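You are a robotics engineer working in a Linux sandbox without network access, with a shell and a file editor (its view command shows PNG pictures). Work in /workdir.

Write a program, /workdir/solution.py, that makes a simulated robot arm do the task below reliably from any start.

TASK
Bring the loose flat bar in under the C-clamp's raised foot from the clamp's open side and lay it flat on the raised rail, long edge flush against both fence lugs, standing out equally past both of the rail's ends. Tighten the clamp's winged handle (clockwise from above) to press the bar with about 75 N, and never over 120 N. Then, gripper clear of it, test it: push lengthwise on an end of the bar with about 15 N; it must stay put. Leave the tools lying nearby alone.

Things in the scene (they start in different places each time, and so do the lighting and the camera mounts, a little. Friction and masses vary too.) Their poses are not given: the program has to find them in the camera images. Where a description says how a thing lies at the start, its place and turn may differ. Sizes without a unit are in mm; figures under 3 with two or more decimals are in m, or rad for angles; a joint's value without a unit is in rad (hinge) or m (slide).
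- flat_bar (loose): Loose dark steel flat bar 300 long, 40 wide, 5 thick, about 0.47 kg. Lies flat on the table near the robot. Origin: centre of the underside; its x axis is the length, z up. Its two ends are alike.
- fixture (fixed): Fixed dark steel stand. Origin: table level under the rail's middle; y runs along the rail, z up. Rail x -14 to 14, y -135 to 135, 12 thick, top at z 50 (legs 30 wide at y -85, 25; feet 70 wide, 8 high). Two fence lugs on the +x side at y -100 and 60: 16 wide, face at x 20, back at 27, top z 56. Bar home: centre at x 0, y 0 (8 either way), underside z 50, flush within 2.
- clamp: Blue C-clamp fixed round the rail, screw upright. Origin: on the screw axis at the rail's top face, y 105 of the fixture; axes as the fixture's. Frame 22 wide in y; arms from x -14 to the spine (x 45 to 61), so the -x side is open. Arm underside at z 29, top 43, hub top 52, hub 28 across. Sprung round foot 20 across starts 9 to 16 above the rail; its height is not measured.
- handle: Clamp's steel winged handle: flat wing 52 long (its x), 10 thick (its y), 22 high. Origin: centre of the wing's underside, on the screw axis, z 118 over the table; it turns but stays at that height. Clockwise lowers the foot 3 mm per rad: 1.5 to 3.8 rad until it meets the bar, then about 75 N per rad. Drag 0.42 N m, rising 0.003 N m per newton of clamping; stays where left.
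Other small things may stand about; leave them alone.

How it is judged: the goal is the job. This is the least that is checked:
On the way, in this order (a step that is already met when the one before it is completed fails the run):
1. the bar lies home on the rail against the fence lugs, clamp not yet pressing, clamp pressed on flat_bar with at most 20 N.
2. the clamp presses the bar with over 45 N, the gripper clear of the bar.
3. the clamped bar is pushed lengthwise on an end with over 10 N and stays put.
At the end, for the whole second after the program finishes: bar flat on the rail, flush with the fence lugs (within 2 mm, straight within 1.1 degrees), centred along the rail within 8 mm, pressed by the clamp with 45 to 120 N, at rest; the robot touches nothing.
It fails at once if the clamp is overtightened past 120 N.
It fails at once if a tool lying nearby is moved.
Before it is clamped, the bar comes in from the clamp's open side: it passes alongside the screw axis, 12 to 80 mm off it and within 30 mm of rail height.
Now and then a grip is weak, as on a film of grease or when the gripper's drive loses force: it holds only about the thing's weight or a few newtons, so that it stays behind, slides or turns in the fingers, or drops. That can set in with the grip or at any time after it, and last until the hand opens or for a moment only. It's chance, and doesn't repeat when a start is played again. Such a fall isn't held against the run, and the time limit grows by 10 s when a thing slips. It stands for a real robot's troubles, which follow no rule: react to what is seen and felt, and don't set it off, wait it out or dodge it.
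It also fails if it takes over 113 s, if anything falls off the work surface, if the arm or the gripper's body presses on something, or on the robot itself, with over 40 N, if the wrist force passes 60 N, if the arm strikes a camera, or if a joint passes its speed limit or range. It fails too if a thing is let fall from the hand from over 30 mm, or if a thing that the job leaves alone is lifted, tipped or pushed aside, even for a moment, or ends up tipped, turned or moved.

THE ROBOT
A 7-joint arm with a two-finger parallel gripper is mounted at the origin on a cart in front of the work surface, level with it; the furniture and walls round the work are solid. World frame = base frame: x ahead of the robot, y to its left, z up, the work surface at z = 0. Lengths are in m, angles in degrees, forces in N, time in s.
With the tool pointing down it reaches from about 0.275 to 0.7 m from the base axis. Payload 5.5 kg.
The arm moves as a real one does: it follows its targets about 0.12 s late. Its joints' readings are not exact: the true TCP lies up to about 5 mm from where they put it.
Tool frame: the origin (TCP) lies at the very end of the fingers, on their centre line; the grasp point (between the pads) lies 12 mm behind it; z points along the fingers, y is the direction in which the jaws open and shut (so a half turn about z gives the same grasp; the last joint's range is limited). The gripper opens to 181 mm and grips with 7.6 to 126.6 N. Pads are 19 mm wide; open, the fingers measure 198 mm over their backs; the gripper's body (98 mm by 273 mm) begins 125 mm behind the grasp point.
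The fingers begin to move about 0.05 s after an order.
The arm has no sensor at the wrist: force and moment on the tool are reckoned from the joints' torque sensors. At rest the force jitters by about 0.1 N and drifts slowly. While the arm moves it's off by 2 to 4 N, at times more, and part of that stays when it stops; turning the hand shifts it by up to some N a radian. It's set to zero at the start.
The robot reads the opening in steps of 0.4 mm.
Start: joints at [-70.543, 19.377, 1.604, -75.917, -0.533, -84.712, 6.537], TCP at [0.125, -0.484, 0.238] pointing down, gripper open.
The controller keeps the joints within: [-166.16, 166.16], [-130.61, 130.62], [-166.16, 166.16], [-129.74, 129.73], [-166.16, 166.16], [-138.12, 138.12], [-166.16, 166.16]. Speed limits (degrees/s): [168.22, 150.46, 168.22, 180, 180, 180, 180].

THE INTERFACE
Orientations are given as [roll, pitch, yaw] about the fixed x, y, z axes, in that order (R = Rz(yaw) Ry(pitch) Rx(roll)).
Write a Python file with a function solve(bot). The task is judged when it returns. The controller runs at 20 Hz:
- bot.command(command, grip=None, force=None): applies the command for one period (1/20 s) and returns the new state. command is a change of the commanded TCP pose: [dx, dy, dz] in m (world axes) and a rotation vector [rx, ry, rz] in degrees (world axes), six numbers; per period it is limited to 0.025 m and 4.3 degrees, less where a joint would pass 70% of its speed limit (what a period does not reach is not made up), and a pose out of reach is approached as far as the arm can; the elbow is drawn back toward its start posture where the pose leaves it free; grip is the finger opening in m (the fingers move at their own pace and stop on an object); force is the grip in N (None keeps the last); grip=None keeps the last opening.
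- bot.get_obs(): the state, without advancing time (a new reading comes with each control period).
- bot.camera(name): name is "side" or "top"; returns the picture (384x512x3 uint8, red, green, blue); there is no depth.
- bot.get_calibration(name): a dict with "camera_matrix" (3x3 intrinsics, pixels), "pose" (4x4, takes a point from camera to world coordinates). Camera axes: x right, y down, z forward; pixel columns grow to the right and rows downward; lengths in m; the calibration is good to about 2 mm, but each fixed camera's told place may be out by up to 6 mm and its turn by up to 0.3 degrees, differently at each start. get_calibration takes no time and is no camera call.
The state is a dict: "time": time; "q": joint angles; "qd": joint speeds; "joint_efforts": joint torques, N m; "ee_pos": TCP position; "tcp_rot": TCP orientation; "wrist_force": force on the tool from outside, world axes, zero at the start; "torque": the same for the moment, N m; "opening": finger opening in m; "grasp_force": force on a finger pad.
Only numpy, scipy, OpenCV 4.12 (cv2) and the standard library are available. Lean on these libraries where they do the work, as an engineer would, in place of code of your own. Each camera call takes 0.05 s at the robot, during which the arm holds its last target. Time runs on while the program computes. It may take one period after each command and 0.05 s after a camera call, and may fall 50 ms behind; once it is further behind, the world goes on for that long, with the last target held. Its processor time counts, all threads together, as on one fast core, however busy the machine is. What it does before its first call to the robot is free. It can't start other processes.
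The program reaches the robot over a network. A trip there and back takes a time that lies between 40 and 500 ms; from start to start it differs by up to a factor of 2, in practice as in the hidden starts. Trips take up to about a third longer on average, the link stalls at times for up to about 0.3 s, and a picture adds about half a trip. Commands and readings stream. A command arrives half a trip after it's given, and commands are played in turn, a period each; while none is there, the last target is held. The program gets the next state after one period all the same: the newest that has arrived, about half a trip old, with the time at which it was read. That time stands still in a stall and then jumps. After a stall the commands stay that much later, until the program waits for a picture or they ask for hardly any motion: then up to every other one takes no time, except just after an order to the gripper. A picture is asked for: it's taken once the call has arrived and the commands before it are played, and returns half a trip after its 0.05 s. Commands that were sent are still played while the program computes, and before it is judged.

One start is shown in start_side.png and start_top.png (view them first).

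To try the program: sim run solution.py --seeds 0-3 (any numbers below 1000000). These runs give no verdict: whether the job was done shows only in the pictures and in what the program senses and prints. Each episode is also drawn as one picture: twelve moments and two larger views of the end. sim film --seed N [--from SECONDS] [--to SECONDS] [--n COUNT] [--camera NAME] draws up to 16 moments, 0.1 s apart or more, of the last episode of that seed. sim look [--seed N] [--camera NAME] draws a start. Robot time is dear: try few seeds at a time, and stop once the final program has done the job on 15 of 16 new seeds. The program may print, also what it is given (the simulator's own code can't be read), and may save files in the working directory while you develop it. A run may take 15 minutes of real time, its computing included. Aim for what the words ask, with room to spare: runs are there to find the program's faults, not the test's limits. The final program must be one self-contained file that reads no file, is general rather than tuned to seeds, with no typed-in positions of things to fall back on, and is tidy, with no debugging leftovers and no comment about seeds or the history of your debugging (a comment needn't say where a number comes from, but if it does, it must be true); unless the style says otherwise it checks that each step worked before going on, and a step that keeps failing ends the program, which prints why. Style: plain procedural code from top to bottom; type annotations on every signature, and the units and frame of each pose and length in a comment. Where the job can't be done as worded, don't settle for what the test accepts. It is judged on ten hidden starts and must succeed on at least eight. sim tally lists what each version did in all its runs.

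View /workdir/start_side.png

View /workdir/start_top.png

```bash
cd /workdir; ls -la; sim --help; sim run --help; sim look --help; sim film --help; nproc; python3 -c "import cv2,scipy;print(cv2.__version__,scipy.__version__)"
```

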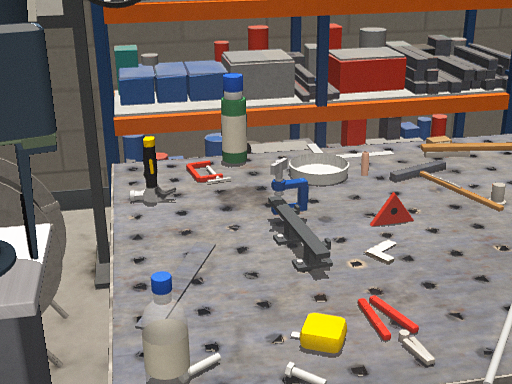

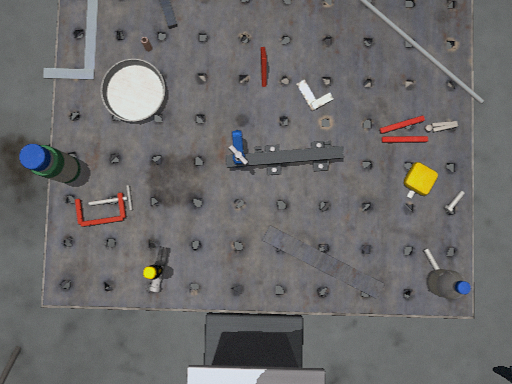

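```text
total 672
drwxr-xr-x  3 agent agent   4096 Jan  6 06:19 .
drwxr-xr-x 23 root  root    4096 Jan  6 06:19 ..
drwxr-xr-x  2 agent agent   4096 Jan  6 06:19 pics
-rw-r--r--  1 agent agent 350698 Jan  1  1970 start_side.png
-rw-r--r--  1 agent agent 320391 Jan  1  1970 start_top.png
usage: sim [-h] {run,look,film,tally} ...

positional arguments:
  {run,look,film,tally}

options:
  -h, --help            show this help message and exit
usage: sim run [-h] [--seeds SEEDS] [--film] program

positional arguments:
  program

options:
  -h, --help     show this help message and exit
  --seeds SEEDS
  --film
usage: sim look [-h] [--seed SEED] [--camera CAMERA]

options:
  -h, --help       show this help message and exit
  --seed SEED
  --camera CAMERA
usage: sim film [-h] [--seed SEED] [--from START] [--to STOP] [--n N]
                [--camera CAMERA]

options:
  -h, --help       show this help message and exit
  --seed SEED
  --from START
  --to STOP
  --n N
  --camera CAMERA
4
4.12.0 1.16.1
```

```bash
cd /workdir; for s in 1 2 3 4 5 6; do sim look --seed $s; done; ls -la pics; sim tally
```

```text
picture: /workdir/pics/look_1.png
picture: /workdir/pics/look_2.png
picture: /workdir/pics/look_3.png
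picture: /workdir/pics/look_4.png
picture: /workdir/pics/look_5.png
picture: /workdir/pics/look_6.png
total 2072
drwxr-xr-x 2 agent agent   4096 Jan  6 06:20 .
drwxr-xr-x 3 agent agent   4096 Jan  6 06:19 ..
-rw-r--r-- 1 agent agent 349477 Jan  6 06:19 look_1.png
-rw-r--r-- 1 agent agent 352189 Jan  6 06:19 look_2.png
-rw-r--r-- 1 agent agent 349157 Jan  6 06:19 look_3.png
-rw-r--r-- 1 agent agent 346414 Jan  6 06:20 look_4.png
-rw-r--r-- 1 agent agent 355644 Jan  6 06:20 look_5.png
-rw-r--r-- 1 agent agent 350440 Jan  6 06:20 look_6.png
no runs yet
```

```bash
cd /workdir; for s in 1 2 3 4 5 6; do cp pics/look_$s.png pics/a_$s.png; sim look --seed $s --camera top; cp pics/look_$s*.png /tmp/ ; done; ls pics; python3 -c "
import cv2
print(cv2.imread('pics/a_1.png').shape,cv2.imread('pics/look_1.png').shape)"
```

```text
picture: /workdir/pics/look_7.png
picture: /workdir/pics/look_8.png
picture: /workdir/pics/look_9.png
picture: /workdir/pics/look_10.png
picture: /workdir/pics/look_11.png
picture: /workdir/pics/look_12.png
a_1.png
a_2.png
a_3.png
a_4.png
a_5.png
a_6.png
look_1.png
look_10.png
look_11.png
look_12.png
look_2.png
look_3.png
look_4.png
look_5.png
look_6.png
look_7.png
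look_8.png
look_9.png
(384, 512, 3) (384, 512, 3)
```

```bash
cd /workdir; rm pics/a_*; python3 -c "
import cv2,numpy as np
for n,o in(('s',1),('t',7)):
  im=[cv2.imread(f'pics/look_{o+i}.png') for i in range(6)]
  cv2.imwrite(f'/tmp/m{n}.png',np.vstack([np.hstack(im[:3]),np.hstack(im[3:])]))"
```

View /tmp/ms.png

View /tmp/mt.png

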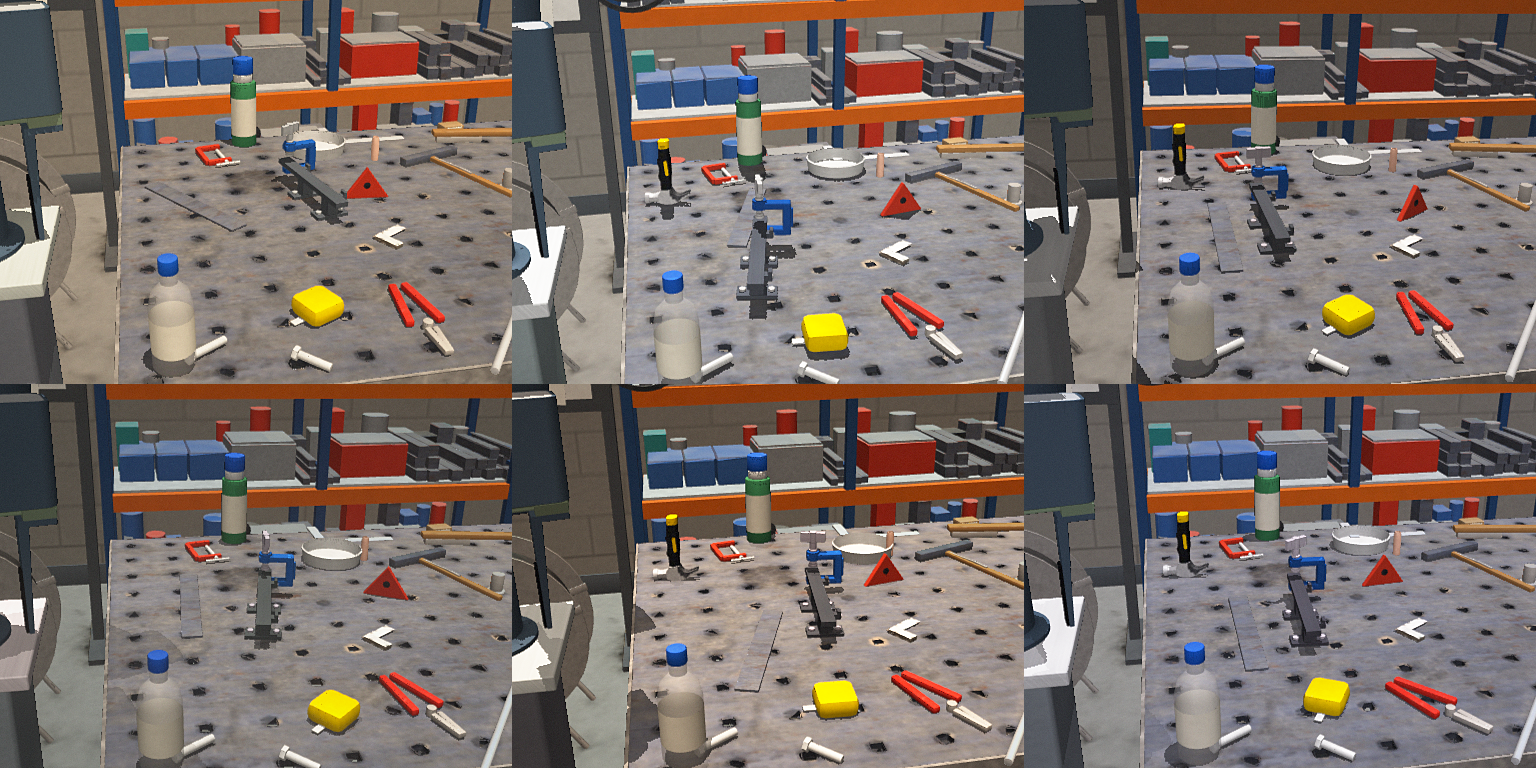

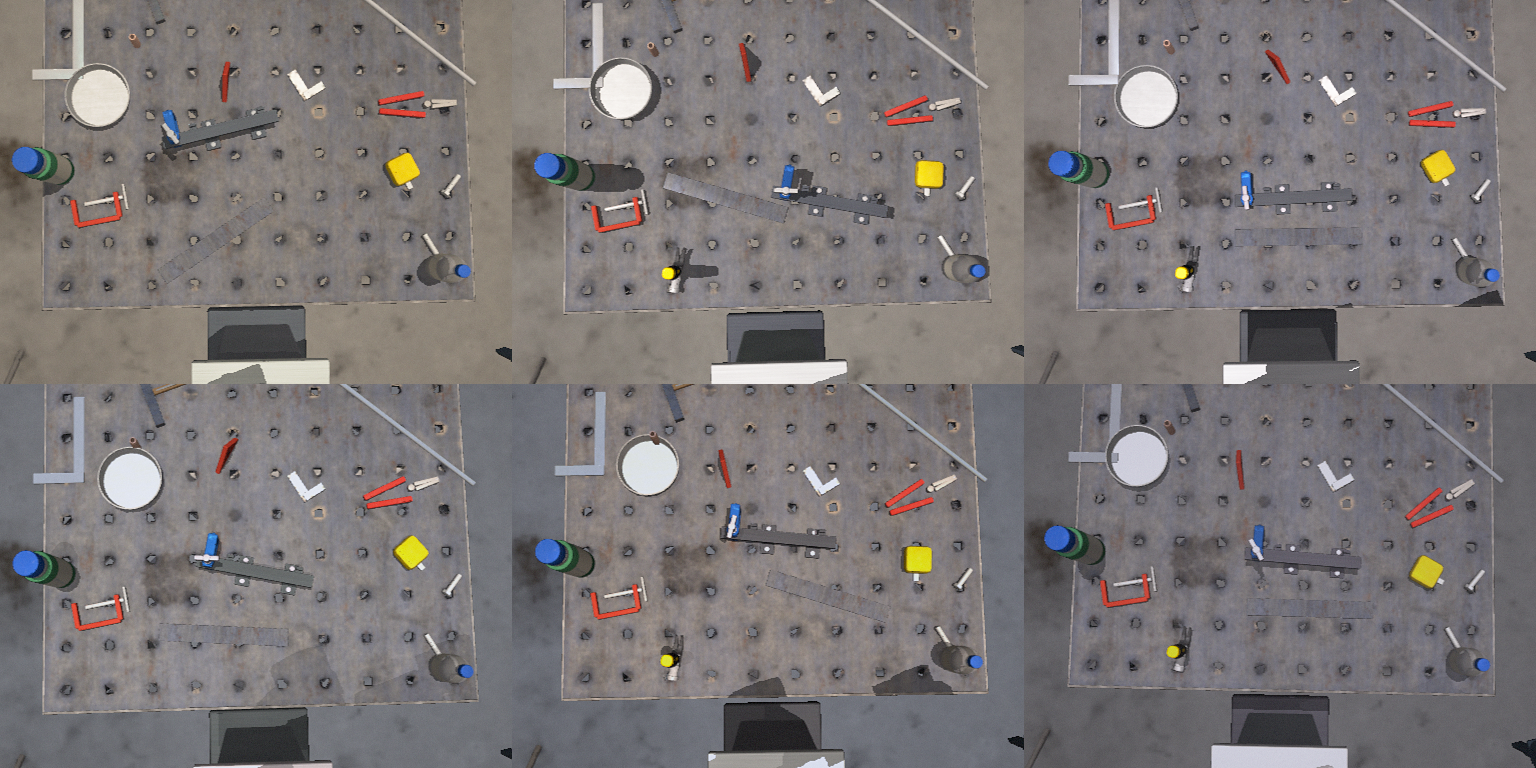

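```bash
cd /workdir; mkdir -p data dev; cat > dev/grab.py <<'E'
import numpy as np, pickle, time, os
def solve(bot):
    o=bot.get_obs()
    d={'obs':o,'cal':{n:bot.get_calibration(n) for n in('top','side')}}
    d['top']=[bot.camera('top') for _ in range(2)]
    d['side']=[bot.camera('side') for _ in range(1)]
    print(bot.command([0]*6)['time'])
    k=len(os.listdir('/workdir/data'))
    key=int(abs(d['cal']['top']['pose'][0][3])*1e7)%100000
    pickle.dump(d,open(f'/workdir/data/s{key}.pkl','wb'))
    print(key)
    if k==0: print(o,d['cal'])
E
time sim run dev/grab.py --seeds 0-11; ls data
```

```text
seed 0: ran (2.63 s)
  peaks (forces smoothed over 0.04 s; joint_speed as a share of its limit): {'wrist_N': 0.04, 'joint_speed': 0.0}
  printed:
    1.075
    9798
seed 1: ran (2.18 s)
  peaks (forces smoothed over 0.04 s; joint_speed as a share of its limit): {'wrist_N': 0.04, 'joint_speed': 0.0}
  printed:
    0.7417
    7560
    {'time': 0.0, 'q': array([-70.54239064,  19.40510403,   1.60921422, -75.94844637,
            -0.52704373, -84.71122216,   6.53703426]), 'qd': array([-0.08808561, -0.00399095,  0.10964985,  0.08217898,  0.05844089,
            0.06905159,  0.04510375]), 'joint_efforts': array([-1.48475862e-02, -7.13414394e+01, -3.36123587e+00,  3.45629328e+01,
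           -2.37766092e+00, -2.24249859e-02,  1.27885059e-02]), 'ee_pos': array([ 0.12503984, -0.48381768,  0.23804272]), 'tcp_rot': array([-1.79996765e+02,  5.82044429e-02, -7.55124663e+01]), 'wrist_force': array([0., 0., 0.]), 'torque': array([ 0.00418877, -0.0095837 ,  0.00283544]), 'grasp_force': 0.0, 'opening': 0.180695} {'top': {'camera_matrix': array([[597.19057665,   0.        , 254.06736457],
           [  0.        , 597.19057665, 188.40833083],
           [  0.        ,   0.        ,   1.        ]]), 'pose': array([[-0.01927861, -0.99755006,  0.06724736,  0.45075605],
           [-0.99980029,  0.01888047, -0.00655114,  0.02263828],
           [ 0.00526543, -0.06736023, -0.99771483,  1.40026332],
           [ 0.        ,  0.        ,  0.        ,  1.        ]])}, 'side': {'camera_matrix': array([[662.81892197,   0.        , 255.64292401],
           [  0.        , 662.81892197, 183.272927  ],
           [  0.        ,   0.        ,   1.        ]]), 'pose': array([[ 0.98413395, -0.07982074,  0.15845823,  0.34771774],
           [-0.17713182, -0.39050448,  0.90339945, -1.18582372],
           [-0.01023136, -0.91713407, -0.39844751,  0.60146219],
           [ 0.        ,  0.        ,  0.        ,  1.        ]])}}
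seed 2: ran (2.58 s)
  peaks (forces smoothed over 0.04 s; joint_speed as a share of its limit): {'wrist_N': 0.04, 'joint_speed': 0.0}
  printed:
    1.0667
    70279
seed 3: ran (2.57 s)
  peaks (forces smoothed over 0.04 s; joint_speed as a share of its limit): {'wrist_N': 0.04, 'joint_speed': 0.0}
  printed:
    1.05
    22782
seed 4: ran (2.56 s)
  peaks (forces smoothed over 0.04 s; joint_speed as a share of its limit): {'wrist_N': 0.04, 'joint_speed': 0.0}
  printed:
    1.0333
    29461
seed 5: ran (2.52 s)
  peaks (forces smoothed over 0.04 s; joint_speed as a share of its limit): {'wrist_N': 0.04, 'joint_speed': 0.0}
  printed:
    1.0083
    73652
seed 6: ran (2.16 s)
  peaks (forces smoothed over 0.04 s; joint_speed as a share of its limit): {'wrist_N': 0.04, 'joint_speed': 0.0}
  printed:
    0.7167
    51453
seed 7: ran (2.24 s)
  peaks (forces smoothed over 0.04 s; joint_speed as a share of its limit): {'wrist_N': 0.04, 'joint_speed': 0.0}
  printed:
    0.8
    20760
seed 8: ran (2.58 s)
  peaks (forces smoothed over 0.04 s; joint_speed as a share of its limit): {'wrist_N': 0.04, 'joint_speed': 0.0}
  printed:
    1.0667
    62369
seed 9: ran (2.6 s)
  peaks (forces smoothed over 0.04 s; joint_speed as a share of its limit): {'wrist_N': 0.04, 'joint_speed': 0.0}
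  printed:
    1.0917
    49666
seed 10: ran (2.73 s)
  peaks (forces smoothed over 0.04 s; joint_speed as a share of its limit): {'wrist_N': 0.04, 'joint_speed': 0.0}
  printed:
    1.2083
    99770
seed 11: ran (2.64 s)
  peaks (forces smoothed over 0.04 s; joint_speed as a share of its limit): {'wrist_N': 0.04, 'joint_speed': 0.0}
  printed:
    1.1167
    82832
seed 0 drawn, picture: /workdir/pics/film_12_0.png
seed 1 drawn, picture: /workdir/pics/film_12_1.png
seed 2 drawn, picture: /workdir/pics/film_12_2.png
seed 3 drawn, picture: /workdir/pics/film_12_3.png
seed 4 drawn, picture: /workdir/pics/film_12_4.png
seed 5 drawn, picture: /workdir/pics/film_12_5.png
seed 6 drawn, picture: /workdir/pics/film_12_6.png
seed 7 drawn, picture: /workdir/pics/film_12_7.png
seed 8 drawn, picture: /workdir/pics/film_12_8.png
seed 9 drawn, picture: /workdir/pics/film_12_9.png
seed 10 drawn, picture: /workdir/pics/film_12_10.png
seed 11 drawn, picture: /workdir/pics/film_12_11.png
12 run
s20760.pkl
s22782.pkl
s29461.pkl
s49666.pkl
s51453.pkl
s62369.pkl
s70279.pkl
s73652.pkl
s7560.pkl
s82832.pkl
s9798.pkl
s99770.pkl

real	0m27.243s
user	0m0.026s
sys	0m0.003s
```

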